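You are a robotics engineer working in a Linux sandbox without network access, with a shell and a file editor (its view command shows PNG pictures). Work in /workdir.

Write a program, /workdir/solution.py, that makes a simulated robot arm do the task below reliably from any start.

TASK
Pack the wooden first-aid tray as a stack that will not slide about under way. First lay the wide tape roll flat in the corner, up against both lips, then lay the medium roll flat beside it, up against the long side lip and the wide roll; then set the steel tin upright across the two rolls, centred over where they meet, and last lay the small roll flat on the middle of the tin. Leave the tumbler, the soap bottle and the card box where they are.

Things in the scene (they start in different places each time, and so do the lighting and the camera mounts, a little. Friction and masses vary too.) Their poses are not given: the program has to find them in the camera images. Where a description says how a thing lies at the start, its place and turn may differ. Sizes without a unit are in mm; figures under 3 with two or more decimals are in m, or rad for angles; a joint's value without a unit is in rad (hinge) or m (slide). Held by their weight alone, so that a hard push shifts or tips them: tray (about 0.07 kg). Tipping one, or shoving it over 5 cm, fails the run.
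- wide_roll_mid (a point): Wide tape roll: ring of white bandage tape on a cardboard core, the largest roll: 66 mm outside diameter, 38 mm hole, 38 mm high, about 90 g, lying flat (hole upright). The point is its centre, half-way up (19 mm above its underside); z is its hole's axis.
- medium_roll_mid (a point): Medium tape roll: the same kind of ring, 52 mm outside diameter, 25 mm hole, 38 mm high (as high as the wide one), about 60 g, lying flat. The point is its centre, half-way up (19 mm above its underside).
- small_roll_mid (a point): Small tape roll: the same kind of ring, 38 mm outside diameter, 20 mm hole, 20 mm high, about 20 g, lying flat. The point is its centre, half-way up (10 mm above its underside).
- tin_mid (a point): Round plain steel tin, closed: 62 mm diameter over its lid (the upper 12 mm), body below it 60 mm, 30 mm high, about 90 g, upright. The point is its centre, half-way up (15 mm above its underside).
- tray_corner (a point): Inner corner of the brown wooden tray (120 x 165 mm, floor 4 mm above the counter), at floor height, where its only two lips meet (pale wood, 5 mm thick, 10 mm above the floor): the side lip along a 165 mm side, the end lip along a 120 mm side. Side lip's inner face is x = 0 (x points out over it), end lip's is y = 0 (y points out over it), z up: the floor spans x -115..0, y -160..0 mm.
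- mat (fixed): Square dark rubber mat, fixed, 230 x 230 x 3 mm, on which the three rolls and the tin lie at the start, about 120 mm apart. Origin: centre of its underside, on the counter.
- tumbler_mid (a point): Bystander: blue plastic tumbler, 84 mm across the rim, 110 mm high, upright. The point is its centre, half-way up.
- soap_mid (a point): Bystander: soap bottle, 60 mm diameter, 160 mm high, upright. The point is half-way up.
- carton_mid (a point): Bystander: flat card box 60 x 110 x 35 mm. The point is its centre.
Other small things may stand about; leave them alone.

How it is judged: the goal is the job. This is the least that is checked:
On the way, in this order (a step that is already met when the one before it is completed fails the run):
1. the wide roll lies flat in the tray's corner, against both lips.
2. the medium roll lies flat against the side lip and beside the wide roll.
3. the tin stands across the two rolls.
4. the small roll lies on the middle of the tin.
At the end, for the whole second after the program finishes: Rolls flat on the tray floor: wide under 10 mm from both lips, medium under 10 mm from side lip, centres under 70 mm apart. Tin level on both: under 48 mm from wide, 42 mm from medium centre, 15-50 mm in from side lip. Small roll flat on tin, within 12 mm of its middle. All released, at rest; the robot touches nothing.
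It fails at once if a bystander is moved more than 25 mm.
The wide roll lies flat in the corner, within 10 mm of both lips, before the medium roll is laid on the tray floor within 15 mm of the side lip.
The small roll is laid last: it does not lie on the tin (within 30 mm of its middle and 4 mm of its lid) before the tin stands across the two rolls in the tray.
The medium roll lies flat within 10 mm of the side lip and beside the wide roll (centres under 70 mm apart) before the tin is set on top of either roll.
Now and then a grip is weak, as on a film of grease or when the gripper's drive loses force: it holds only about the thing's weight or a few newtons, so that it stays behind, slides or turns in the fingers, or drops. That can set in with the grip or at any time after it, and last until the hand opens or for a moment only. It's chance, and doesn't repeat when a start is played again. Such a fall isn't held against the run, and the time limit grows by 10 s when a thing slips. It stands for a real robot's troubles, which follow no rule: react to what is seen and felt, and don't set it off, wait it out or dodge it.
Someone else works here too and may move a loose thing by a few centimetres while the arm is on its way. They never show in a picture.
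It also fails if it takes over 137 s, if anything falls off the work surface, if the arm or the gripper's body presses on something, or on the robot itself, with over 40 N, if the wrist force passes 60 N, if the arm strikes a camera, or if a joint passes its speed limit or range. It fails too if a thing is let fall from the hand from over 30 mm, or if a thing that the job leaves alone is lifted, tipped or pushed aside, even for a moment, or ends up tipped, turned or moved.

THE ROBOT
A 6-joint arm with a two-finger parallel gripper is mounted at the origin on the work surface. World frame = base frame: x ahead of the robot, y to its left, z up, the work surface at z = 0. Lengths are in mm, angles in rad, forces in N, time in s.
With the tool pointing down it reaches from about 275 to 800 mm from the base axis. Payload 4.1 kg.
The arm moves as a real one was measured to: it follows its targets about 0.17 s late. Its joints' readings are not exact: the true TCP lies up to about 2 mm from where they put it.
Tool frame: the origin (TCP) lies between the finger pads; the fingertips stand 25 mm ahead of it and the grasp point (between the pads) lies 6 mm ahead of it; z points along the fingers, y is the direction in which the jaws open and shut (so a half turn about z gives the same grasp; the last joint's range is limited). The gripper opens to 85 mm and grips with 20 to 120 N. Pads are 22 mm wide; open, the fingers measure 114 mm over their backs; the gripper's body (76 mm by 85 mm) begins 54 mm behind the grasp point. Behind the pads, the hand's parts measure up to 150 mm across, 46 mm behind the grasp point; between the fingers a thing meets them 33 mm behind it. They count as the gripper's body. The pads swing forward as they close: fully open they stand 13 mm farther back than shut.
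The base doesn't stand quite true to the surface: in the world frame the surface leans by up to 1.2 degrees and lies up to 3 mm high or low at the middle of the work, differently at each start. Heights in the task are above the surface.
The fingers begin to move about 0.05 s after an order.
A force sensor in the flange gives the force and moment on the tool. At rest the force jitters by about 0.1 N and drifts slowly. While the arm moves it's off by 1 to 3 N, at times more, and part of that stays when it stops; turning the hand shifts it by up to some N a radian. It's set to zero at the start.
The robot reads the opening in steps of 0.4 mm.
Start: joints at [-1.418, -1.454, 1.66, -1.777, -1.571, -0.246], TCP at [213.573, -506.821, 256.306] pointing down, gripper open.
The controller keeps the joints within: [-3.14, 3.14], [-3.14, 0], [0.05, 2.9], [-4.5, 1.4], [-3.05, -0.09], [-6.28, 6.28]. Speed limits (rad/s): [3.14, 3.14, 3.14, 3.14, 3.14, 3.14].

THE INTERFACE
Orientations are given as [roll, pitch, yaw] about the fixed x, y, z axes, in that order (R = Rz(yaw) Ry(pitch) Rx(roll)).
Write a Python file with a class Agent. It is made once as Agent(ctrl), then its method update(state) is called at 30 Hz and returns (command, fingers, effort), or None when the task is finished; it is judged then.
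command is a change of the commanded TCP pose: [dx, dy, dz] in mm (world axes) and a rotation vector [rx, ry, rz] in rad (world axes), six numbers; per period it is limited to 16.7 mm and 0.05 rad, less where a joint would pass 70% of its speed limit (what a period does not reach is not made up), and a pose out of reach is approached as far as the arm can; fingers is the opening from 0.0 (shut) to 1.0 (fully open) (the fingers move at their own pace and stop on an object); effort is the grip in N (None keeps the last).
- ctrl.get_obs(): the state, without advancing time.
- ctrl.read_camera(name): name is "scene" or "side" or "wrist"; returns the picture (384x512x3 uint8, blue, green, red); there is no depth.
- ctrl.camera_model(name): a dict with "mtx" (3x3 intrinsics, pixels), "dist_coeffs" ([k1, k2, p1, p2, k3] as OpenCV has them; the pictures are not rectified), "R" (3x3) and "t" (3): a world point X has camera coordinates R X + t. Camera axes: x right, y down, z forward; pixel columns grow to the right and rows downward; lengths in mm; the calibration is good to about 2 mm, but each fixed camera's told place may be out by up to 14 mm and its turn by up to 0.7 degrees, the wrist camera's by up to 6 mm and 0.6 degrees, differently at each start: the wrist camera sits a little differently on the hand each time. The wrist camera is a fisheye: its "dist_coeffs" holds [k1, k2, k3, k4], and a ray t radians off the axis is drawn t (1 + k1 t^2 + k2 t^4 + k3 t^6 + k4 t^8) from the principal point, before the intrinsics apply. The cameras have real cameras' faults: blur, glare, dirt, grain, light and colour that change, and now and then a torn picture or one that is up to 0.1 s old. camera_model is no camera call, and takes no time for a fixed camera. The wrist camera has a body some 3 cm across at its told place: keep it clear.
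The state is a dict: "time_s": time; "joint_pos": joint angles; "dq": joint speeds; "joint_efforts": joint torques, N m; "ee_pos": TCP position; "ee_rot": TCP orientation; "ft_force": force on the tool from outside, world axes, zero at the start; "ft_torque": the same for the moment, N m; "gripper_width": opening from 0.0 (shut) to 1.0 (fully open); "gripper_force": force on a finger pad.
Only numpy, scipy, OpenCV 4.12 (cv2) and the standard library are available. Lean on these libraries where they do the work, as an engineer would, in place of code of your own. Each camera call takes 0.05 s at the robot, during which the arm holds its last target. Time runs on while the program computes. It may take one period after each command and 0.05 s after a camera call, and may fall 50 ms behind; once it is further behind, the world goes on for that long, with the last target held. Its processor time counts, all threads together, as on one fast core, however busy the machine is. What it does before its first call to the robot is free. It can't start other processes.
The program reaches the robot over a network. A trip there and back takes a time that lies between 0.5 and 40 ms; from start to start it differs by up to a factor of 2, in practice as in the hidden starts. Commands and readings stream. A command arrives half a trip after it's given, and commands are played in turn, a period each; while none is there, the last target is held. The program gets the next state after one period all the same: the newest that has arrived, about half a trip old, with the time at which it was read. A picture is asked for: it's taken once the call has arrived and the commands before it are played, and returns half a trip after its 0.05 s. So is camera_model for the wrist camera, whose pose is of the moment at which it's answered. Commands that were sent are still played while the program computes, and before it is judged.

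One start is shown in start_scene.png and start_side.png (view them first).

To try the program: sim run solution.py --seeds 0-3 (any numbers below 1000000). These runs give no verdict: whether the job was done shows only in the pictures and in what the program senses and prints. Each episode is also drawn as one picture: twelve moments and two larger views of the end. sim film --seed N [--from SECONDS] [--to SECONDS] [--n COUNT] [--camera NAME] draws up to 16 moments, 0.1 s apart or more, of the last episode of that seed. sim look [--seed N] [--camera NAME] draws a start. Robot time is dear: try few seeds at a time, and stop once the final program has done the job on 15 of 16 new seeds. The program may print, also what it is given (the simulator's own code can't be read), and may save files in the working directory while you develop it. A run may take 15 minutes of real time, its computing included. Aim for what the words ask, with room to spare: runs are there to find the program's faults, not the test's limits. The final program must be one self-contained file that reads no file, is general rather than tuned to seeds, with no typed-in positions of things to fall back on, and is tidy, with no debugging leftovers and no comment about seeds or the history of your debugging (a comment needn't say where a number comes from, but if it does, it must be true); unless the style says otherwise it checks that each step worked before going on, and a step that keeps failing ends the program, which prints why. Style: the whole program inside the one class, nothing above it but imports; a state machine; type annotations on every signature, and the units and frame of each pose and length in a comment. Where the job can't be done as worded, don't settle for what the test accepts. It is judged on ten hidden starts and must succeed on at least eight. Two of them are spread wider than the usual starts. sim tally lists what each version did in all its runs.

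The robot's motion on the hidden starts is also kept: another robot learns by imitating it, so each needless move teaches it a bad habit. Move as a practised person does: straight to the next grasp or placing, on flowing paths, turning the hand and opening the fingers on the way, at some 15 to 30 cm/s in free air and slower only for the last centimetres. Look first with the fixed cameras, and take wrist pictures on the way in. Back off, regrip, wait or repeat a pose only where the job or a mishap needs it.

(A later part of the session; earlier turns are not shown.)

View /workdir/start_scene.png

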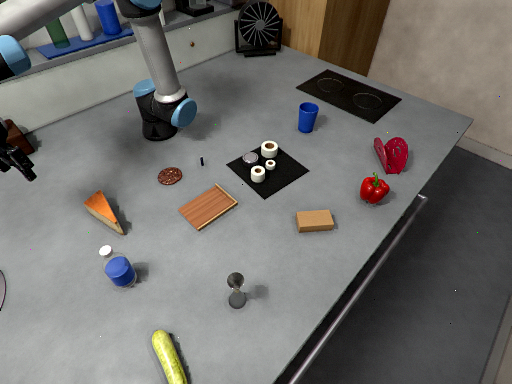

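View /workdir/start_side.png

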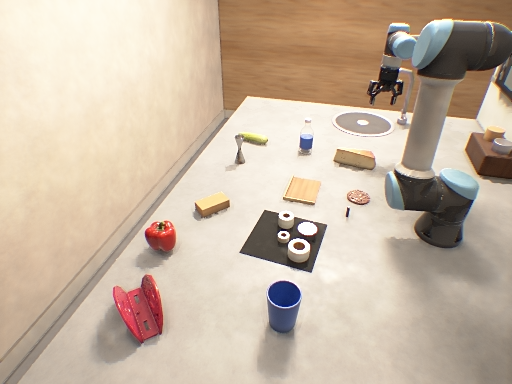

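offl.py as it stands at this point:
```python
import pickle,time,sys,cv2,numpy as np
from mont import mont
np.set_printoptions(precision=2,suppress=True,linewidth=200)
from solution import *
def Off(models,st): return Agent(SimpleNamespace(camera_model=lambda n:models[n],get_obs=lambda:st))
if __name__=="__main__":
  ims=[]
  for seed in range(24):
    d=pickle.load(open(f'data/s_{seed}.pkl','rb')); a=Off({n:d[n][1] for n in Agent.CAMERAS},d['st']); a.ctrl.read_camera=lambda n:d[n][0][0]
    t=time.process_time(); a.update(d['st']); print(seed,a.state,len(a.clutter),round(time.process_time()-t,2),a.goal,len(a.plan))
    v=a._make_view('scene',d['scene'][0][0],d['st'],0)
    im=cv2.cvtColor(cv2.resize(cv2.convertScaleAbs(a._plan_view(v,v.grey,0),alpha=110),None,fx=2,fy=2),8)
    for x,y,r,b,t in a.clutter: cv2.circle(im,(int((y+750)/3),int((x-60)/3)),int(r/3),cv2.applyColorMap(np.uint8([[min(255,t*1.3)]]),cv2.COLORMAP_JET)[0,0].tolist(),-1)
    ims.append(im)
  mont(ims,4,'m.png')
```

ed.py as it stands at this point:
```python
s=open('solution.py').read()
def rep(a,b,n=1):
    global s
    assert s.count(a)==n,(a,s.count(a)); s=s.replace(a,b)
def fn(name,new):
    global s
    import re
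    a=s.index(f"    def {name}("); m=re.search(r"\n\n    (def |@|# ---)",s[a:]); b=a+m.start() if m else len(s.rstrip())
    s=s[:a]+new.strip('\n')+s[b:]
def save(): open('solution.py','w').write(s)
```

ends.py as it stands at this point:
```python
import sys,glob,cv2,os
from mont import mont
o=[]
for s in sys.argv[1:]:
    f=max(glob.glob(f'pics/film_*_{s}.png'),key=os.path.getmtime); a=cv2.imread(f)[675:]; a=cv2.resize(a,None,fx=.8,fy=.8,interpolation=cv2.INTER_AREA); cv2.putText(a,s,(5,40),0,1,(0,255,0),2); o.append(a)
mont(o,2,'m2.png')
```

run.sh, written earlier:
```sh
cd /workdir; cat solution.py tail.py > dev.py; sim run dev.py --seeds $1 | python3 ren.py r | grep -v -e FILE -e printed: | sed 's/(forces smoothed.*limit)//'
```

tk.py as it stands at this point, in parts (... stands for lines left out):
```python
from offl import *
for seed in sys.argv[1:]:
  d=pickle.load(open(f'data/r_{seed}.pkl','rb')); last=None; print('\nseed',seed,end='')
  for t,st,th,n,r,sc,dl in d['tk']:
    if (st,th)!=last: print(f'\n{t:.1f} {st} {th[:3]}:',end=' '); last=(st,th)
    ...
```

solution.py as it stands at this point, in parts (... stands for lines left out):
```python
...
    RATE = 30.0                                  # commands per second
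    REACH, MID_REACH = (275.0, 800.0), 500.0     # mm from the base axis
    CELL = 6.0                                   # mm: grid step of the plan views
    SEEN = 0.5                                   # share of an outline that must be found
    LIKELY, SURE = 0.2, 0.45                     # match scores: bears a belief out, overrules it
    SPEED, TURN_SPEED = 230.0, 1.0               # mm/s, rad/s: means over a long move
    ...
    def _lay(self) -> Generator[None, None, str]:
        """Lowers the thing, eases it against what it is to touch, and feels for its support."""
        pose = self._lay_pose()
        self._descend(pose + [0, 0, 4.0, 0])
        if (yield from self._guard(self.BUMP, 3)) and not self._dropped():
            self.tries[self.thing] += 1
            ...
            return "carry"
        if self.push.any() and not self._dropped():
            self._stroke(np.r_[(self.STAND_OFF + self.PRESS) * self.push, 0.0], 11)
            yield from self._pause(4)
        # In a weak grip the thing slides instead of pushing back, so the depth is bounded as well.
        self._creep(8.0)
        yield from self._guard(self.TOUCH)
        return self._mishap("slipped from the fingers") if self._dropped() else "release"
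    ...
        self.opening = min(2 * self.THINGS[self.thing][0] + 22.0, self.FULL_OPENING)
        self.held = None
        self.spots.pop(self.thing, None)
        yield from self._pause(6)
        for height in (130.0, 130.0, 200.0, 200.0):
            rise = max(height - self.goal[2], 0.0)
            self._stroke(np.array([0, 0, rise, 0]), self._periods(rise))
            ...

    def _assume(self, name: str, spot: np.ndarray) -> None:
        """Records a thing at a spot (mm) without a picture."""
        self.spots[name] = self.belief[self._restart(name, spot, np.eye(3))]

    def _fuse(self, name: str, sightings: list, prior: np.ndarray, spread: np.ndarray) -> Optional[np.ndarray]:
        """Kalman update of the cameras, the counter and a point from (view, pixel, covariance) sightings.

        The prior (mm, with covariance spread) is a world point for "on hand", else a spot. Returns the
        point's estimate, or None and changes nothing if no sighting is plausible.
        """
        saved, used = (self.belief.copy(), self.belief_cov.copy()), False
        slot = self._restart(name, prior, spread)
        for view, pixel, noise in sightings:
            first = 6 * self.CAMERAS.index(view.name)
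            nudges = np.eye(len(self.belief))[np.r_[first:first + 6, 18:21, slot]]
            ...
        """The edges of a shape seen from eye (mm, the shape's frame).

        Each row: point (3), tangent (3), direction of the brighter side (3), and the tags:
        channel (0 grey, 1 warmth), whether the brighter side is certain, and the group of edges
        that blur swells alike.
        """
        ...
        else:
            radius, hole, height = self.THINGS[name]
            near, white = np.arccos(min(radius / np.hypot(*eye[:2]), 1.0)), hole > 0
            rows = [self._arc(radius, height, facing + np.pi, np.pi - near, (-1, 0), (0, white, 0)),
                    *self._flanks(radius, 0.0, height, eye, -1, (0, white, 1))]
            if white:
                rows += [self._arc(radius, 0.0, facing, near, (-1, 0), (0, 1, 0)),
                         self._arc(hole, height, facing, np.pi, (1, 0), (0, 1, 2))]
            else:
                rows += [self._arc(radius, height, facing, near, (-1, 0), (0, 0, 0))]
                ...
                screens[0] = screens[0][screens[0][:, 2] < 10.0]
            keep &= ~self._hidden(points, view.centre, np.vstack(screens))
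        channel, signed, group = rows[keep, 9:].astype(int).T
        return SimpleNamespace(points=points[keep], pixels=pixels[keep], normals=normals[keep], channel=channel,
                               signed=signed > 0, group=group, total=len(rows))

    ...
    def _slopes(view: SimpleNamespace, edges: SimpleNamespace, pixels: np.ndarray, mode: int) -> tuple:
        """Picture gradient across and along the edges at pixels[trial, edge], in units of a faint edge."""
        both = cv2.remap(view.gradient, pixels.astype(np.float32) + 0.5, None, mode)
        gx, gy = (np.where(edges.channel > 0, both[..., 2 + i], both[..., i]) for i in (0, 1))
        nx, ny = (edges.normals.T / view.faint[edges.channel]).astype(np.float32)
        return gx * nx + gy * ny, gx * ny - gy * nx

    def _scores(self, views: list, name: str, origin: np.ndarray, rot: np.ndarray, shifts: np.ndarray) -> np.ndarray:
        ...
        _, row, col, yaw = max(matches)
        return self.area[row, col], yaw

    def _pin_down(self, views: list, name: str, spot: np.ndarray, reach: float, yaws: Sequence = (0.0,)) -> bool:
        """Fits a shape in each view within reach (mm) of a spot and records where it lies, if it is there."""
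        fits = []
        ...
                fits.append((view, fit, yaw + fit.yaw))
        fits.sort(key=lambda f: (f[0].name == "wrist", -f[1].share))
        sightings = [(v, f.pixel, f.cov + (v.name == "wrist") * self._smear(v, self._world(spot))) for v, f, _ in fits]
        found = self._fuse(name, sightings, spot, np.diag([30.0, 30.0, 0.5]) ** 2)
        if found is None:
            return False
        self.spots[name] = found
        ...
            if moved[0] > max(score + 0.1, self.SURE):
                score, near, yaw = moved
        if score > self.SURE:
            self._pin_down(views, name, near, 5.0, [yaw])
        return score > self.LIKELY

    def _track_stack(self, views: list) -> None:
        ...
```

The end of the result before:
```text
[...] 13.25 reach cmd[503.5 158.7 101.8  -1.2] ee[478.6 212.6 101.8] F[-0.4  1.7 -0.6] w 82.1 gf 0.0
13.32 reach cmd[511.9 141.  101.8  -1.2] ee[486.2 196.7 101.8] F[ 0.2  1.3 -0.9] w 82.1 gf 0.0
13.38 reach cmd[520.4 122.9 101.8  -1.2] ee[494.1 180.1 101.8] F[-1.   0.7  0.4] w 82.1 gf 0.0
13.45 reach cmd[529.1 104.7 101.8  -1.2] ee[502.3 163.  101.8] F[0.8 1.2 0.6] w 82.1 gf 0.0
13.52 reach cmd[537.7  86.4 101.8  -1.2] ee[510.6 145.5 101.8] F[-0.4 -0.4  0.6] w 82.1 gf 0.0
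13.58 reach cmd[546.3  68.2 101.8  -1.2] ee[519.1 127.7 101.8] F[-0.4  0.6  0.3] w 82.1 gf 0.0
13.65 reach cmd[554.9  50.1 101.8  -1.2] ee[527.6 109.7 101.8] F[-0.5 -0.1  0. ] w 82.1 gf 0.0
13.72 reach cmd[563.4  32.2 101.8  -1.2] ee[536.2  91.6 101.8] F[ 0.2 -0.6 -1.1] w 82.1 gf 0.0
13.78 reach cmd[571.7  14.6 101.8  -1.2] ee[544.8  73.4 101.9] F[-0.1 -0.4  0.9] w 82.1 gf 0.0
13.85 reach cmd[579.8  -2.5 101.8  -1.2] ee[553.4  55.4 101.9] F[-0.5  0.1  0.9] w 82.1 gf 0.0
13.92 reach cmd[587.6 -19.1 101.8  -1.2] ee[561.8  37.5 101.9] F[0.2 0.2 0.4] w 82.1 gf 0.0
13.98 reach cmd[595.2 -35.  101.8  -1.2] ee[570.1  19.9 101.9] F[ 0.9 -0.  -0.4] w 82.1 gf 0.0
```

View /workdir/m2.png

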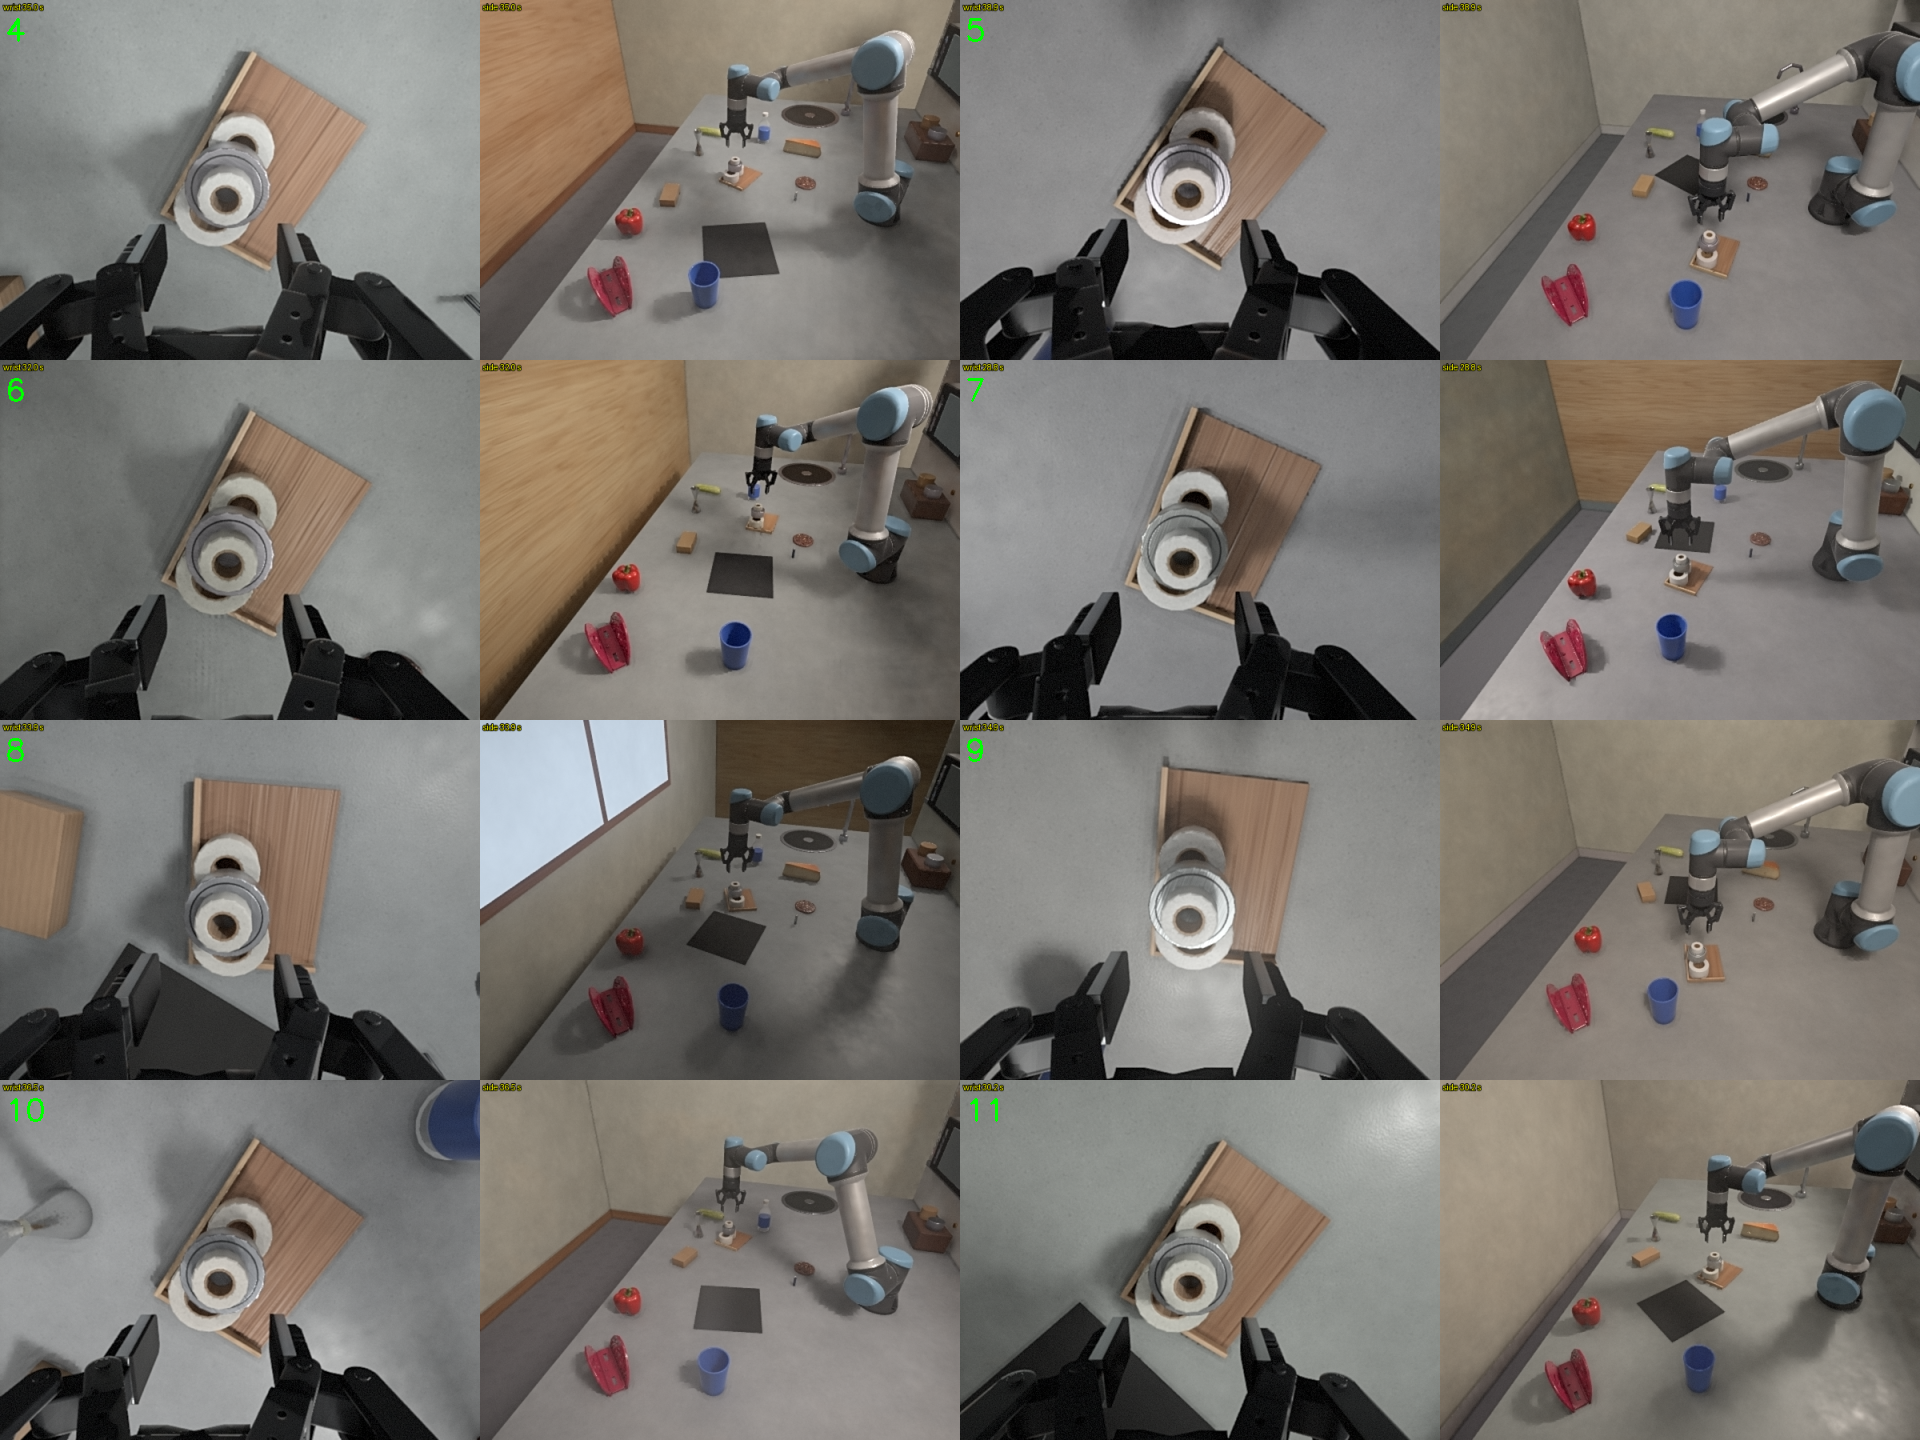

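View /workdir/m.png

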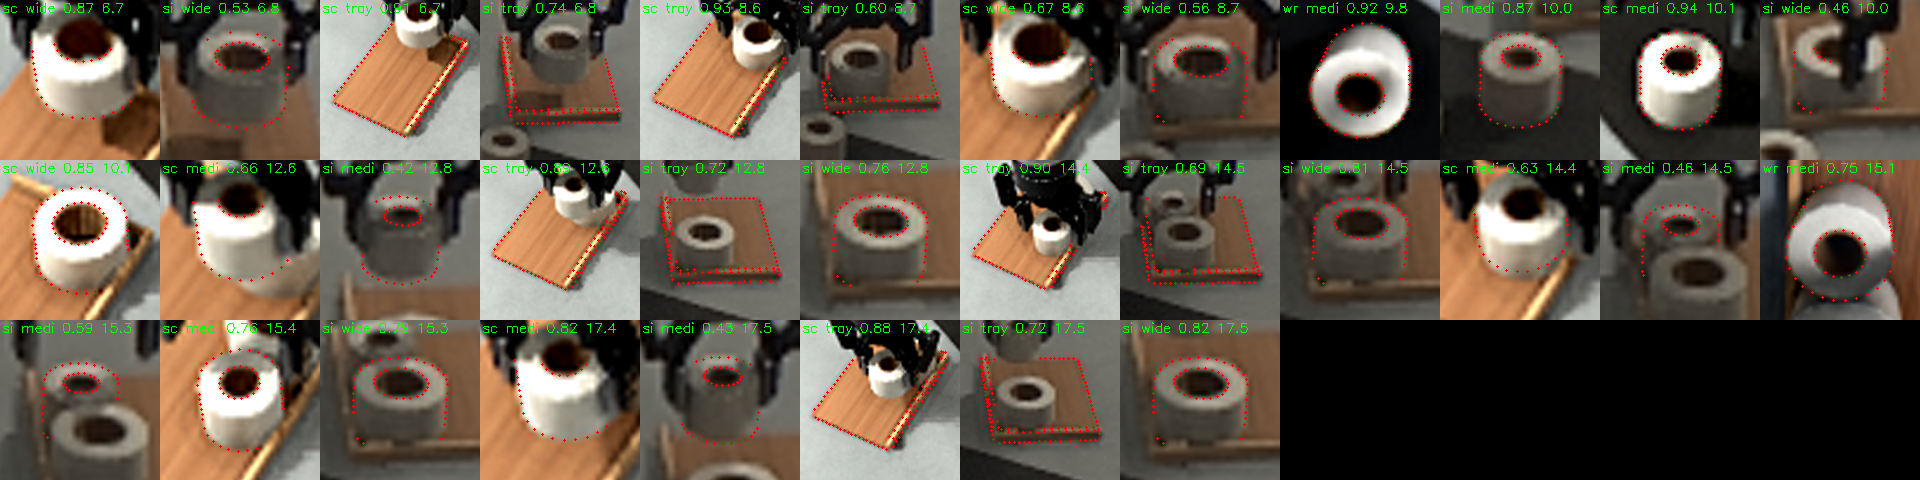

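```bash
cd /workdir; cat > v.py <<'E'
from offl import *
for seed in sys.argv[1:]:
  d=pickle.load(open(f'data/r_{seed}.pkl','rb')); R=Agent._turn(-d['views'][-1][-1]['tray'])
  print(seed,[(th[:3],n[:3],(R@dl)[:2].round(1).tolist()) for t,st,th,n,r,sc,dl in d['tk'] if st=='release' and n in('tray',th) and th[0] in 'wm'])
E
python3 v.py 0 2 3 4 5 6 7 8 9 10 11
python3 - <<'E'
from ed import *
rep("""        channel (0 grey, 1 warmth), whether""","""        the row of CHANNELS it shows in, whether""")
rep("    SEEN = 0.5 ","    CHANNELS = np.array([[1.0, 0.0], [0.0, 1.0], [1.0, -0.5]])  # grey, warmth, whiteness: mixes of the first two\n    SEEN = 0.5 ")
rep("(0, white, 0)","(2 * white, white, 0)");rep("(0, white, 1)","(2 * white, white, 1)")
rep("facing, near, (-1, 0), (0, 1, 0))","facing, near, (-1, 0), (2, 1, 0))");rep("(1, 0), (0, 1, 2))","(1, 0), (2, 1, 2))")
rep("channel=channel,","mix=self.CHANNELS[channel],")
rep("""        gx, gy = (np.where(edges.channel > 0, both[..., 2 + i], both[..., i]) for i in (0, 1))
        nx, ny = (edges.normals.T / view.faint[edges.channel]).astype(np.float32)
""","""        grey, warmth = (edges.mix.T / np.linalg.norm(edges.mix * view.faint, axis=1)).astype(np.float32)
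        gx, gy = (grey * both[..., i] + warmth * both[..., 2 + i] for i in (0, 1))
        nx, ny = edges.normals.T.astype(np.float32)
""")
rep("prior: np.ndarray, spread: np.ndarray) -> Optional","prior: Optional[np.ndarray], spread: np.ndarray) -> Optional")
rep("""else a spot. Returns the
        point's estimate, or None and changes nothing if no sighting is plausible.""","""else a spot; without
        one the point's last estimate is loosened by spread. Returns the new estimate, or None and
        changes nothing if no sighting is plausible.""")
rep("""        slot = self._restart(name, prior, spread)
""","""        slot = self._loosen(name, prior, spread)
""")
fn("_restart",'''
    def _loosen(self, name: str, prior: Optional[np.ndarray], spread: np.ndarray) -> slice:
        """Adds spread (mm^2) to a point of the filter, after setting it to the prior (mm) if there is one."""
        first = 21 + 3 * self.POINTS.index(name)
        slot = slice(first, first + 3)
        if prior is not None:
            self.belief[slot] = prior
            self.belief_cov[slot, :] = self.belief_cov[:, slot] = 0.0
        self.belief_cov[slot, slot] += spread
        return slot
''')
rep("self._restart(name, spot, np.eye(3))","self._loosen(name, spot, np.diag([1.0, 1.0, 0.25]))")
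rep("reach: float, yaws: Sequence = (0.0,)) -> bool:","reach: float, yaws: Sequence = (0.0,),\n                  unmoved: bool = False) -> bool:")
rep("""        found = self._fuse(name, sightings, spot, np.diag([30.0, 30.0, 0.5]) ** 2)
""","""        prior, spread = (None, [1.0, 1.0, 0.0]) if unmoved else (spot, [30.0, 30.0, 0.5])
        found = self._fuse(name, sightings, prior, np.diag(spread) ** 2)
""")
rep("""            self._pin_down(views, name, near, 5.0, [yaw])
""","""            unmoved = name != "tray" and self._search(fixed, name, spot, 2.6)[0] > score - 0.12
            self._pin_down(views, name, spot if unmoved else near, 2.6 if unmoved else 5.0, [yaw], unmoved)
""")
rep("pose + [0, 0, 4.0, 0]","pose + [0, 0, 4.5, 0]");rep("self._creep(8.0)","self._creep(8.5)")
rep("""11)
            yield from self._pause(4)""","""10)
            yield from self._pause(6)""")
save()
E
cat > inject.py <<'E'

Logged = Agent
class Agent(Logged):
    def update(s,st):
        r=super().update(st)
        if not hasattr(s,'inj'): s.inj={}; s.left=0; s.rng=np.random.default_rng()
        if s.state=='carry' and s.thing not in s.inj: s.inj[s.thing]=int(s.rng.integers(12,max(len(s.plan)+8,14)))
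        if s.thing in s.inj:
            s.inj[s.thing]-=1
            if s.inj[s.thing]==0: s.left=6; print('INJECT',s.thing,round(st['time_s'],1))
        if s.left and r:
            s.left-=1; return r[0],(2*s.THINGS[s.thing][0]+2)/85,r[2]
        return r
E
sed -i 's/tail.py >/tail.py $2 >/' run.sh; bash run.sh 12-17 inject.py;  python3 ends.py 12 13 14 15 16 17
```

View /workdir/m2.png

```text
0 [('wid', 'tra', [1.5, 0.7]), ('wid', 'wid', [1.8, 0.0]), ('med', 'tra', [1.6, -0.1]), ('med', 'med', [1.2, 1.1])]
2 [('wid', 'tra', [2.1, 4.0]), ('wid', 'wid', [2.2, 1.4]), ('med', 'tra', [1.2, 1.4]), ('med', 'med', [0.8, 0.3])]
3 [('wid', 'tra', [3.0, 1.9]), ('wid', 'wid', [2.1, 1.4]), ('med', 'tra', [2.4, 0.4]), ('med', 'med', [0.9, 1.4])]
4 [('wid', 'tra', [1.2, 1.5]), ('wid', 'wid', [1.3, -0.0]), ('med', 'tra', [1.5, 0.1]), ('med', 'med', [1.7, -0.4])]
5 [('wid', 'tra', [2.7, 4.3]), ('wid', 'wid', [0.1, 0.8]), ('med', 'tra', [1.2, 0.8]), ('med', 'med', [1.2, 0.6])]
6 [('wid', 'tra', [2.0, 0.1]), ('wid', 'wid', [1.7, 1.7]), ('med', 'tra', [1.9, -0.3]), ('med', 'med', [1.8, 0.1])]
7 [('wid', 'tra', [1.8, 2.4]), ('wid', 'wid', [2.1, 0.4]), ('med', 'tra', [0.5, 1.5]), ('med', 'med', [1.5, 1.5])]
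8 [('wid', 'tra', [1.9, 2.5]), ('wid', 'wid', [1.3, 1.2]), ('med', 'tra', [2.9, 1.4]), ('med', 'med', [-3.9, 4.8]), ('med', 'tra', [2.5, 0.7]), ('med', 'med', [0.5, -0.1])]
9 [('wid', 'tra', [1.7, 1.4]), ('wid', 'wid', [1.5, -0.0]), ('med', 'tra', [2.0, 0.6]), ('med', 'med', [1.7, 0.8])]
10 [('wid', 'tra', [1.7, 1.8]), ('wid', 'wid', [1.7, 1.3]), ('med', 'tra', [2.0, 0.1]), ('med', 'med', [2.1, 0.0])]
11 [('wid', 'tra', [2.4, 2.7]), ('wid', 'wid', [2.0, 1.5]), ('med', 'tra', [2.5, 0.3]), ('med', 'med', [0.0, 0.0])]
seed 12: ran (4.5 s, 0.49 s of it while the program computed)
  peaks : {'wrist_N': 0.89, 'joint_speed': 0.2}
    Traceback (most recent call last):
      File "/workdir/dev.py", line 946, in update
        try: r=super().update(st)
               ~~~~~~~~~~~~~~^^^^
      File "/workdir/dev.py", line 82, in update
        next(self.activity)
        ~~~~^^^^^^^^^^^^^^^
      File "/workdir/dev.py", line 117, in _reach
        if not self._track(views, self.thing):
               ~~~~~~~~~~~^^^^^^^^^^^^^^^^^^^
      File "/workdir/dev.py", line 939, in _track
        b=s.spots[n].copy(); s.sc=[]; r=super()._track(V,n); s.tk.append((s.obs['time_s'],s.state,s.thing,n,r,s.sc,s.spots[n]-b)); s.sc=[]; return r
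                                        ~~~~~~~~~~~~~~^^^^^
      File "/workdir/dev.py", line 829, in _track
        self._pin_down(views, name, spot if unmoved else near, 2.6 if unmoved else 5.0, [yaw], unmoved)
        ~~~~~~~~~~~~~~^^^^^^^^^^^^^^^^^^^^^^^^^^^^^^^^^^^^^^^^^^^^^^^^^^^^^^^^^^^^^^^^^^^^^^^^^^^^^^^^^
      File "/workdir/dev.py", line 777, in _pin_down
        found = self._fuse(name, sightings, prior, np.diag(spread) ** 2)
      File "/workdir/dev.py", line 936, in _fuse
        miss=[(v.i,px-s._project(v,prior if n=='on hand' else s._world(prior)),s._project(v,prior+v.velocity*.01)-s._project(v,prior),px) for v,px,_ in S]
                                                              ~~~~~~~~^^^^^^^
      File "/workdir/dev.py", line 490, in _world
        points[..., 2] += level + (points[..., :2] - [self.MID_REACH, 0.0]) @ slope
        ~~~~~~^^^^^^^^
    IndexError: too many indices for array: array is 0-dimensional, but 1 were indexed
    Traceback (most recent call last):
      File "/workdir/dev.py", line 946, in update
        try: r=super().update(st)
               ~~~~~~~~~~~~~~^^^^
      File "/workdir/dev.py", line 82, in update
        next(self.activity)
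        ~~~~^^^^^^^^^^^^^^^
      File "/workdir/dev.py", line 117, in _reach
        if not self._track(views, self.thing):
               ~~~~~~~~~~~^^^^^^^^^^^^^^^^^^^
      File "/workdir/dev.py", line 939, in _track
        b=s.spots[n].copy(); s.sc=[]; r=super()._track(V,n); s.tk.append((s.obs['time_s'],s.state,s.thing,n,r,s.sc,s.spots[n]-b)); s.sc=[]; return r
                                        ~~~~~~~~~~~~~~^^^^^
      File "/workdir/dev.py", line 829, in _track
        self._pin_down(views, name, spot if unmoved else near, 2.6 if unmoved else 5.0, [yaw], unmoved)
        ~~~~~~~~~~~~~~^^^^^^^^^^^^^^^^^^^^^^^^^^^^^^^^^^^^^^^^^^^^^^^^^^^^^^^^^^^^^^^^^^^^^^^^^^^^^^^^^
      File "/workdir/dev.py", line 777, in _pin_down
        found = self._fuse(name, sightings, prior, np.diag(spread) ** 2)
      File "/workdir/dev.py", line 936, in _fuse
        miss=[(v.i,px-s._project(v,prior if n=='on hand' else s._world(prior)),s._project(v,prior+v.velocity*.01)-s._project(v,prior),px) for v,px,_ in S]
                                                              ~~~~~~~~^^^^^^^
      File "/workdir/dev.py", line 490, in _world
        points[..., 2] += level + (points[..., :2] - [self.MID_REACH, 0.0]) @ slope
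        ~~~~~~^^^^^^^^
    IndexError: too many indices for array: array is 0-dimensional, but 1 were indexed
    
    dz  weak []
    END {'wid': array([   8.1, -481.4,    3.1]), 'med': array([ 134.6, -490.6,    3.3]), 'tin': array([  82. , -423.1,    3. ]), 'sma': array([ 115.1, -347.3,    3.3])}
seed 13: ran (4.54 s, 0.52 s of it while the program computed)
  peaks : {'wrist_N': 0.87, 'joint_speed': 0.19}
    Traceback (most recent call last):
      File "/workdir/dev.py", line 946, in update
        try: r=super().update(st)
               ~~~~~~~~~~~~~~^^^^
      File "/workdir/dev.py", line 82, in update
        next(self.activity)
        ~~~~^^^^^^^^^^^^^^^
      File "/workdir/dev.py", line 117, in _reach
        if not self._track(views, self.thing):
               ~~~~~~~~~~~^^^^^^^^^^^^^^^^^^^
      File "/workdir/dev.py", line 939, in _track
        b=s.spots[n].copy(); s.sc=[]; r=super()._track(V,n); s.tk.append((s.obs['time_s'],s.state,s.thing,n,r,s.sc,s.spots[n]-b)); s.sc=[]; return r
                                        ~~~~~~~~~~~~~~^^^^^
      File "/workdir/dev.py", line 829, in _track
        self._pin_down(views, name, spot if unmoved else near, 2.6 if unmoved else 5.0, [yaw], unmoved)
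        ~~~~~~~~~~~~~~^^^^^^^^^^^^^^^^^^^^^^^^^^^^^^^^^^^^^^^^^^^^^^^^^^^^^^^^^^^^^^^^^^^^^^^^^^^^^^^^^
      File "/workdir/dev.py", line 777, in _pin_down
        found = self._fuse(name, sightings, prior, np.diag(spread) ** 2)
      File "/workdir/dev.py", line 936, in _fuse
        miss=[(v.i,px-s._project(v,prior if n=='on hand' else s._world(prior)),s._project(v,prior+v.velocity*.01)-s._project(v,prior),px) for v,px,_ in S]
                                                              ~~~~~~~~^^^^^^^
      File "/workdir/dev.py", line 490, in _world
        points[..., 2] += level + (points[..., :2] - [self.MID_REACH, 0.0]) @ slope
        ~~~~~~^^^^^^^^
    IndexError: too many indices for array: array is 0-dimensional, but 1 were indexed
    Traceback (most recent call last):
      File "/workdir/dev.py", line 946, in update
        try: r=super().update(st)
               ~~~~~~~~~~~~~~^^^^
      File "/workdir/dev.py", line 82, in update
        next(self.activity)
        ~~~~^^^^^^^^^^^^^^^
      File "/workdir/dev.py", line 117, in _reach
        if not self._track(views, self.thing):
               ~~~~~~~~~~~^^^^^^^^^^^^^^^^^^^
      File "/workdir/dev.py", line 939, in _track
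        b=s.spots[n].copy(); s.sc=[]; r=super()._track(V,n); s.tk.append((s.obs['time_s'],s.state,s.thing,n,r,s.sc,s.spots[n]-b)); s.sc=[]; return r
                                        ~~~~~~~~~~~~~~^^^^^
      File "/workdir/dev.py", line 829, in _track
        self._pin_down(views, name, spot if unmoved else near, 2.6 if unmoved else 5.0, [yaw], unmoved)
        ~~~~~~~~~~~~~~^^^^^^^^^^^^^^^^^^^^^^^^^^^^^^^^^^^^^^^^^^^^^^^^^^^^^^^^^^^^^^^^^^^^^^^^^^^^^^^^^
      File "/workdir/dev.py", line 777, in _pin_down
        found = self._fuse(name, sightings, prior, np.diag(spread) ** 2)
      File "/workdir/dev.py", line 936, in _fuse
        miss=[(v.i,px-s._project(v,prior if n=='on hand' else s._world(prior)),s._project(v,prior+v.velocity*.01)-s._project(v,prior),px) for v,px,_ in S]
                                                              ~~~~~~~~^^^^^^^
      File "/workdir/dev.py", line 490, in _world
        points[..., 2] += level + (points[..., :2] - [self.MID_REACH, 0.0]) @ slope
        ~~~~~~^^^^^^^^
    IndexError: too many indices for array: array is 0-dimensional, but 1 were indexed
    
    dz  weak []
    END {'wid': array([  60.6, -530.4,    3.1]), 'med': array([ 152.2, -514. ,    2.7]), 'tin': array([  31. , -434.5,    2.8]), 'sma': array([ 111.1, -416.4,    2.9])}
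seed 14: ran (4.58 s, 0.54 s of it while the program computed)
  peaks : {'wrist_N': 0.86, 'joint_speed': 0.23}
    Traceback (most recent call last):
      File "/workdir/dev.py", line 946, in update
        try: r=super().update(st)
               ~~~~~~~~~~~~~~^^^^
      File "/workdir/dev.py", line 82, in update
        next(self.activity)
        ~~~~^^^^^^^^^^^^^^^
      File "/workdir/dev.py", line 117, in _reach
        if not self._track(views, self.thing):
               ~~~~~~~~~~~^^^^^^^^^^^^^^^^^^^
      File "/workdir/dev.py", line 939, in _track
        b=s.spots[n].copy(); s.sc=[]; r=super()._track(V,n); s.tk.append((s.obs['time_s'],s.state,s.thing,n,r,s.sc,s.spots[n]-b)); s.sc=[]; return r
                                        ~~~~~~~~~~~~~~^^^^^
      File "/workdir/dev.py", line 829, in _track
        self._pin_down(views, name, spot if unmoved else near, 2.6 if unmoved else 5.0, [yaw], unmoved)
        ~~~~~~~~~~~~~~^^^^^^^^^^^^^^^^^^^^^^^^^^^^^^^^^^^^^^^^^^^^^^^^^^^^^^^^^^^^^^^^^^^^^^^^^^^^^^^^^
      File "/workdir/dev.py", line 777, in _pin_down
        found = self._fuse(name, sightings, prior, np.diag(spread) ** 2)
      File "/workdir/dev.py", line 936, in _fuse
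        miss=[(v.i,px-s._project(v,prior if n=='on hand' else s._world(prior)),s._project(v,prior+v.velocity*.01)-s._project(v,prior),px) for v,px,_ in S]
                                                              ~~~~~~~~^^^^^^^
      File "/workdir/dev.py", line 490, in _world
        points[..., 2] += level + (points[..., :2] - [self.MID_REACH, 0.0]) @ slope
        ~~~~~~^^^^^^^^
    IndexError: too many indices for array: array is 0-dimensional, but 1 were indexed
    Traceback (most recent call last):
      File "/workdir/dev.py", line 946, in update
        try: r=super().update(st)
               ~~~~~~~~~~~~~~^^^^
      File "/workdir/dev.py", line 82, in update
        next(self.activity)
        ~~~~^^^^^^^^^^^^^^^
      File "/workdir/dev.py", line 117, in _reach
        if not self._track(views, self.thing):
               ~~~~~~~~~~~^^^^^^^^^^^^^^^^^^^
      File "/workdir/dev.py", line 939, in _track
        b=s.spots[n].copy(); s.sc=[]; r=super()._track(V,n); s.tk.append((s.obs['time_s'],s.state,s.thing,n,r,s.sc,s.spots[n]-b)); s.sc=[]; return r
                                        ~~~~~~~~~~~~~~^^^^^
      File "/workdir/dev.py", line 829, in _track
        self._pin_down(views, name, spot if unmoved else near, 2.6 if unmoved else 5.0, [yaw], unmoved)
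        ~~~~~~~~~~~~~~^^^^^^^^^^^^^^^^^^^^^^^^^^^^^^^^^^^^^^^^^^^^^^^^^^^^^^^^^^^^^^^^^^^^^^^^^^^^^^^^^
      File "/workdir/dev.py", line 777, in _pin_down
        found = self._fuse(name, sightings, prior, np.diag(spread) ** 2)
      File "/workdir/dev.py", line 936, in _fuse
        miss=[(v.i,px-s._project(v,prior if n=='on hand' else s._world(prior)),s._project(v,prior+v.velocity*.01)-s._project(v,prior),px) for v,px,_ in S]
                                                              ~~~~~~~~^^^^^^^
      File "/workdir/dev.py", line 490, in _world
        points[..., 2] += level + (points[..., :2] - [self.MID_REACH, 0.0]) @ slope
        ~~~~~~^^^^^^^^
    IndexError: too many indices for array: array is 0-dimensional, but 1 were indexed
    
    dz  weak []
    END {'wid': array([ -56.7, -435.9,    3.1]), 'med': array([  70.2, -324. ,    3. ]), 'tin': array([ -57.9, -329.1,    2.5]), 'sma': array([  23.4, -422.6,    3.1])}
seed 15: ran (5.7 s, 0.54 s of it while the program computed)
  peaks : {'wrist_N': 0.59, 'joint_speed': 0.21}
    Traceback (most recent call last):
      File "/workdir/dev.py", line 946, in update
        try: r=super().update(st)
               ~~~~~~~~~~~~~~^^^^
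      File "/workdir/dev.py", line 82, in update
        next(self.activity)
        ~~~~^^^^^^^^^^^^^^^
      File "/workdir/dev.py", line 117, in _reach
        if not self._track(views, self.thing):
               ~~~~~~~~~~~^^^^^^^^^^^^^^^^^^^
      File "/workdir/dev.py", line 939, in _track
        b=s.spots[n].copy(); s.sc=[]; r=super()._track(V,n); s.tk.append((s.obs['time_s'],s.state,s.thing,n,r,s.sc,s.spots[n]-b)); s.sc=[]; return r
                                        ~~~~~~~~~~~~~~^^^^^
      File "/workdir/dev.py", line 829, in _track
        self._pin_down(views, name, spot if unmoved else near, 2.6 if unmoved else 5.0, [yaw], unmoved)
        ~~~~~~~~~~~~~~^^^^^^^^^^^^^^^^^^^^^^^^^^^^^^^^^^^^^^^^^^^^^^^^^^^^^^^^^^^^^^^^^^^^^^^^^^^^^^^^^
      File "/workdir/dev.py", line 777, in _pin_down
        found = self._fuse(name, sightings, prior, np.diag(spread) ** 2)
      File "/workdir/dev.py", line 936, in _fuse
        miss=[(v.i,px-s._project(v,prior if n=='on hand' else s._world(prior)),s._project(v,prior+v.velocity*.01)-s._project(v,prior),px) for v,px,_ in S]
                                                              ~~~~~~~~^^^^^^^
      File "/workdir/dev.py", line 490, in _world
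        points[..., 2] += level + (points[..., :2] - [self.MID_REACH, 0.0]) @ slope
        ~~~~~~^^^^^^^^
    IndexError: too many indices for array: array is 0-dimensional, but 1 were indexed
    Traceback (most recent call last):
      File "/workdir/dev.py", line 946, in update
        try: r=super().update(st)
               ~~~~~~~~~~~~~~^^^^
      File "/workdir/dev.py", line 82, in update
        next(self.activity)
        ~~~~^^^^^^^^^^^^^^^
      File "/workdir/dev.py", line 117, in _reach
        if not self._track(views, self.thing):
               ~~~~~~~~~~~^^^^^^^^^^^^^^^^^^^
      File "/workdir/dev.py", line 939, in _track
        b=s.spots[n].copy(); s.sc=[]; r=super()._track(V,n); s.tk.append((s.obs['time_s'],s.state,s.thing,n,r,s.sc,s.spots[n]-b)); s.sc=[]; return r
                                        ~~~~~~~~~~~~~~^^^^^
      File "/workdir/dev.py", line 829, in _track
        self._pin_down(views, name, spot if unmoved else near, 2.6 if unmoved else 5.0, [yaw], unmoved)
        ~~~~~~~~~~~~~~^^^^^^^^^^^^^^^^^^^^^^^^^^^^^^^^^^^^^^^^^^^^^^^^^^^^^^^^^^^^^^^^^^^^^^^^^^^^^^^^^
      File "/workdir/dev.py", line 777, in _pin_down
        found = self._fuse(name, sightings, prior, np.diag(spread) ** 2)
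      File "/workdir/dev.py", line 936, in _fuse
        miss=[(v.i,px-s._project(v,prior if n=='on hand' else s._world(prior)),s._project(v,prior+v.velocity*.01)-s._project(v,prior),px) for v,px,_ in S]
                                                              ~~~~~~~~^^^^^^^
      File "/workdir/dev.py", line 490, in _world
        points[..., 2] += level + (points[..., :2] - [self.MID_REACH, 0.0]) @ slope
        ~~~~~~^^^^^^^^
    IndexError: too many indices for array: array is 0-dimensional, but 1 were indexed
    
    dz  weak []
    END {'wid': array([-25.9, 129.5,   3.2]), 'med': array([-182.4,  179.5,    3.3]), 'tin': array([-101.8,  233. ,    2.9]), 'sma': array([-110.8,  153.7,    3.3])}
seed 16: ran (4.76 s, 0.55 s of it while the program computed)
  peaks : {'wrist_N': 0.77, 'joint_speed': 0.2}; upsets: ['tray was moved 20 mm at 2.9 s']
    Traceback (most recent call last):
      File "/workdir/dev.py", line 946, in update
        try: r=super().update(st)
               ~~~~~~~~~~~~~~^^^^
      File "/workdir/dev.py", line 82, in update
        next(self.activity)
        ~~~~^^^^^^^^^^^^^^^
      File "/workdir/dev.py", line 117, in _reach
        if not self._track(views, self.thing):
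               ~~~~~~~~~~~^^^^^^^^^^^^^^^^^^^
      File "/workdir/dev.py", line 939, in _track
        b=s.spots[n].copy(); s.sc=[]; r=super()._track(V,n); s.tk.append((s.obs['time_s'],s.state,s.thing,n,r,s.sc,s.spots[n]-b)); s.sc=[]; return r
                                        ~~~~~~~~~~~~~~^^^^^
      File "/workdir/dev.py", line 829, in _track
        self._pin_down(views, name, spot if unmoved else near, 2.6 if unmoved else 5.0, [yaw], unmoved)
        ~~~~~~~~~~~~~~^^^^^^^^^^^^^^^^^^^^^^^^^^^^^^^^^^^^^^^^^^^^^^^^^^^^^^^^^^^^^^^^^^^^^^^^^^^^^^^^^
      File "/workdir/dev.py", line 777, in _pin_down
        found = self._fuse(name, sightings, prior, np.diag(spread) ** 2)
      File "/workdir/dev.py", line 936, in _fuse
        miss=[(v.i,px-s._project(v,prior if n=='on hand' else s._world(prior)),s._project(v,prior+v.velocity*.01)-s._project(v,prior),px) for v,px,_ in S]
                                                              ~~~~~~~~^^^^^^^
      File "/workdir/dev.py", line 490, in _world
        points[..., 2] += level + (points[..., :2] - [self.MID_REACH, 0.0]) @ slope
        ~~~~~~^^^^^^^^
    IndexError: too many indices for array: array is 0-dimensional, but 1 were indexed
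    Traceback (most recent call last):
      File "/workdir/dev.py", line 946, in update
        try: r=super().update(st)
               ~~~~~~~~~~~~~~^^^^
      File "/workdir/dev.py", line 82, in update
        next(self.activity)
        ~~~~^^^^^^^^^^^^^^^
      File "/workdir/dev.py", line 117, in _reach
        if not self._track(views, self.thing):
               ~~~~~~~~~~~^^^^^^^^^^^^^^^^^^^
      File "/workdir/dev.py", line 939, in _track
        b=s.spots[n].copy(); s.sc=[]; r=super()._track(V,n); s.tk.append((s.obs['time_s'],s.state,s.thing,n,r,s.sc,s.spots[n]-b)); s.sc=[]; return r
                                        ~~~~~~~~~~~~~~^^^^^
      File "/workdir/dev.py", line 829, in _track
        self._pin_down(views, name, spot if unmoved else near, 2.6 if unmoved else 5.0, [yaw], unmoved)
        ~~~~~~~~~~~~~~^^^^^^^^^^^^^^^^^^^^^^^^^^^^^^^^^^^^^^^^^^^^^^^^^^^^^^^^^^^^^^^^^^^^^^^^^^^^^^^^^
      File "/workdir/dev.py", line 777, in _pin_down
        found = self._fuse(name, sightings, prior, np.diag(spread) ** 2)
      File "/workdir/dev.py", line 936, in _fuse
        miss=[(v.i,px-s._project(v,prior if n=='on hand' else s._world(prior)),s._project(v,prior+v.velocity*.01)-s._project(v,prior),px) for v,px,_ in S]
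                                                              ~~~~~~~~^^^^^^^
      File "/workdir/dev.py", line 490, in _world
        points[..., 2] += level + (points[..., :2] - [self.MID_REACH, 0.0]) @ slope
        ~~~~~~^^^^^^^^
    IndexError: too many indices for array: array is 0-dimensional, but 1 were indexed
    
    dz  weak []
    END {'wid': array([  -7.8, -289. ,    3. ]), 'med': array([  86.6, -187.4,    3. ]), 'tin': array([ 121.3, -287.9,    3. ]), 'sma': array([  49.8, -379.7,    3.1])}
seed 17: ran (5.54 s, 0.42 s of it while the program computed)
  peaks : {'wrist_N': 0.58, 'joint_speed': 0.25}
    Traceback (most recent call last):
      File "/workdir/dev.py", line 946, in update
        try: r=super().update(st)
               ~~~~~~~~~~~~~~^^^^
      File "/workdir/dev.py", line 82, in update
        next(self.activity)
        ~~~~^^^^^^^^^^^^^^^
      File "/workdir/dev.py", line 117, in _reach
        if not self._track(views, self.thing):
               ~~~~~~~~~~~^^^^^^^^^^^^^^^^^^^
      File "/workdir/dev.py", line 939, in _track
        b=s.spots[n].copy(); s.sc=[]; r=super()._track(V,n); s.tk.append((s.obs['time_s'],s.state,s.thing,n,r,s.sc,s.spots[n]-b)); s.sc=[]; return r
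                                        ~~~~~~~~~~~~~~^^^^^
      File "/workdir/dev.py", line 829, in _track
        self._pin_down(views, name, spot if unmoved else near, 2.6 if unmoved else 5.0, [yaw], unmoved)
        ~~~~~~~~~~~~~~^^^^^^^^^^^^^^^^^^^^^^^^^^^^^^^^^^^^^^^^^^^^^^^^^^^^^^^^^^^^^^^^^^^^^^^^^^^^^^^^^
      File "/workdir/dev.py", line 777, in _pin_down
        found = self._fuse(name, sightings, prior, np.diag(spread) ** 2)
      File "/workdir/dev.py", line 936, in _fuse
        miss=[(v.i,px-s._project(v,prior if n=='on hand' else s._world(prior)),s._project(v,prior+v.velocity*.01)-s._project(v,prior),px) for v,px,_ in S]
                                                              ~~~~~~~~^^^^^^^
      File "/workdir/dev.py", line 490, in _world
        points[..., 2] += level + (points[..., :2] - [self.MID_REACH, 0.0]) @ slope
        ~~~~~~^^^^^^^^
    IndexError: too many indices for array: array is 0-dimensional, but 1 were indexed
    Traceback (most recent call last):
      File "/workdir/dev.py", line 946, in update
        try: r=super().update(st)
               ~~~~~~~~~~~~~~^^^^
      File "/workdir/dev.py", line 82, in update
        next(self.activity)
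        ~~~~^^^^^^^^^^^^^^^
      File "/workdir/dev.py", line 117, in _reach
        if not self._track(views, self.thing):
               ~~~~~~~~~~~^^^^^^^^^^^^^^^^^^^
      File "/workdir/dev.py", line 939, in _track
        b=s.spots[n].copy(); s.sc=[]; r=super()._track(V,n); s.tk.append((s.obs['time_s'],s.state,s.thing,n,r,s.sc,s.spots[n]-b)); s.sc=[]; return r
                                        ~~~~~~~~~~~~~~^^^^^
      File "/workdir/dev.py", line 829, in _track
        self._pin_down(views, name, spot if unmoved else near, 2.6 if unmoved else 5.0, [yaw], unmoved)
        ~~~~~~~~~~~~~~^^^^^^^^^^^^^^^^^^^^^^^^^^^^^^^^^^^^^^^^^^^^^^^^^^^^^^^^^^^^^^^^^^^^^^^^^^^^^^^^^
      File "/workdir/dev.py", line 777, in _pin_down
        found = self._fuse(name, sightings, prior, np.diag(spread) ** 2)
      File "/workdir/dev.py", line 936, in _fuse
        miss=[(v.i,px-s._project(v,prior if n=='on hand' else s._world(prior)),s._project(v,prior+v.velocity*.01)-s._project(v,prior),px) for v,px,_ in S]
                                                              ~~~~~~~~^^^^^^^
      File "/workdir/dev.py", line 490, in _world
        points[..., 2] += level + (points[..., :2] - [self.MID_REACH, 0.0]) @ slope
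        ~~~~~~^^^^^^^^
    IndexError: too many indices for array: array is 0-dimensional, but 1 were indexed
    
    dz  weak []
    END {'wid': array([-165.6,  377.8,    3.3]), 'med': array([-85.6, 449.4,   3.2]), 'tin': array([-220.3,  485.3,    2.7]), 'sma': array([-114.2,  534. ,    3.1])}
seed 12 drawn, picture: /workdir/pics/film_51_12.png
seed 13 drawn, picture: /workdir/pics/film_51_13.png
seed 14 drawn, picture: /workdir/pics/film_51_14.png
seed 15 drawn, picture: /workdir/pics/film_51_15.png
seed 16 drawn, picture: /workdir/pics/film_51_16.png
seed 17 drawn, picture: /workdir/pics/film_51_17.png
6 run
```

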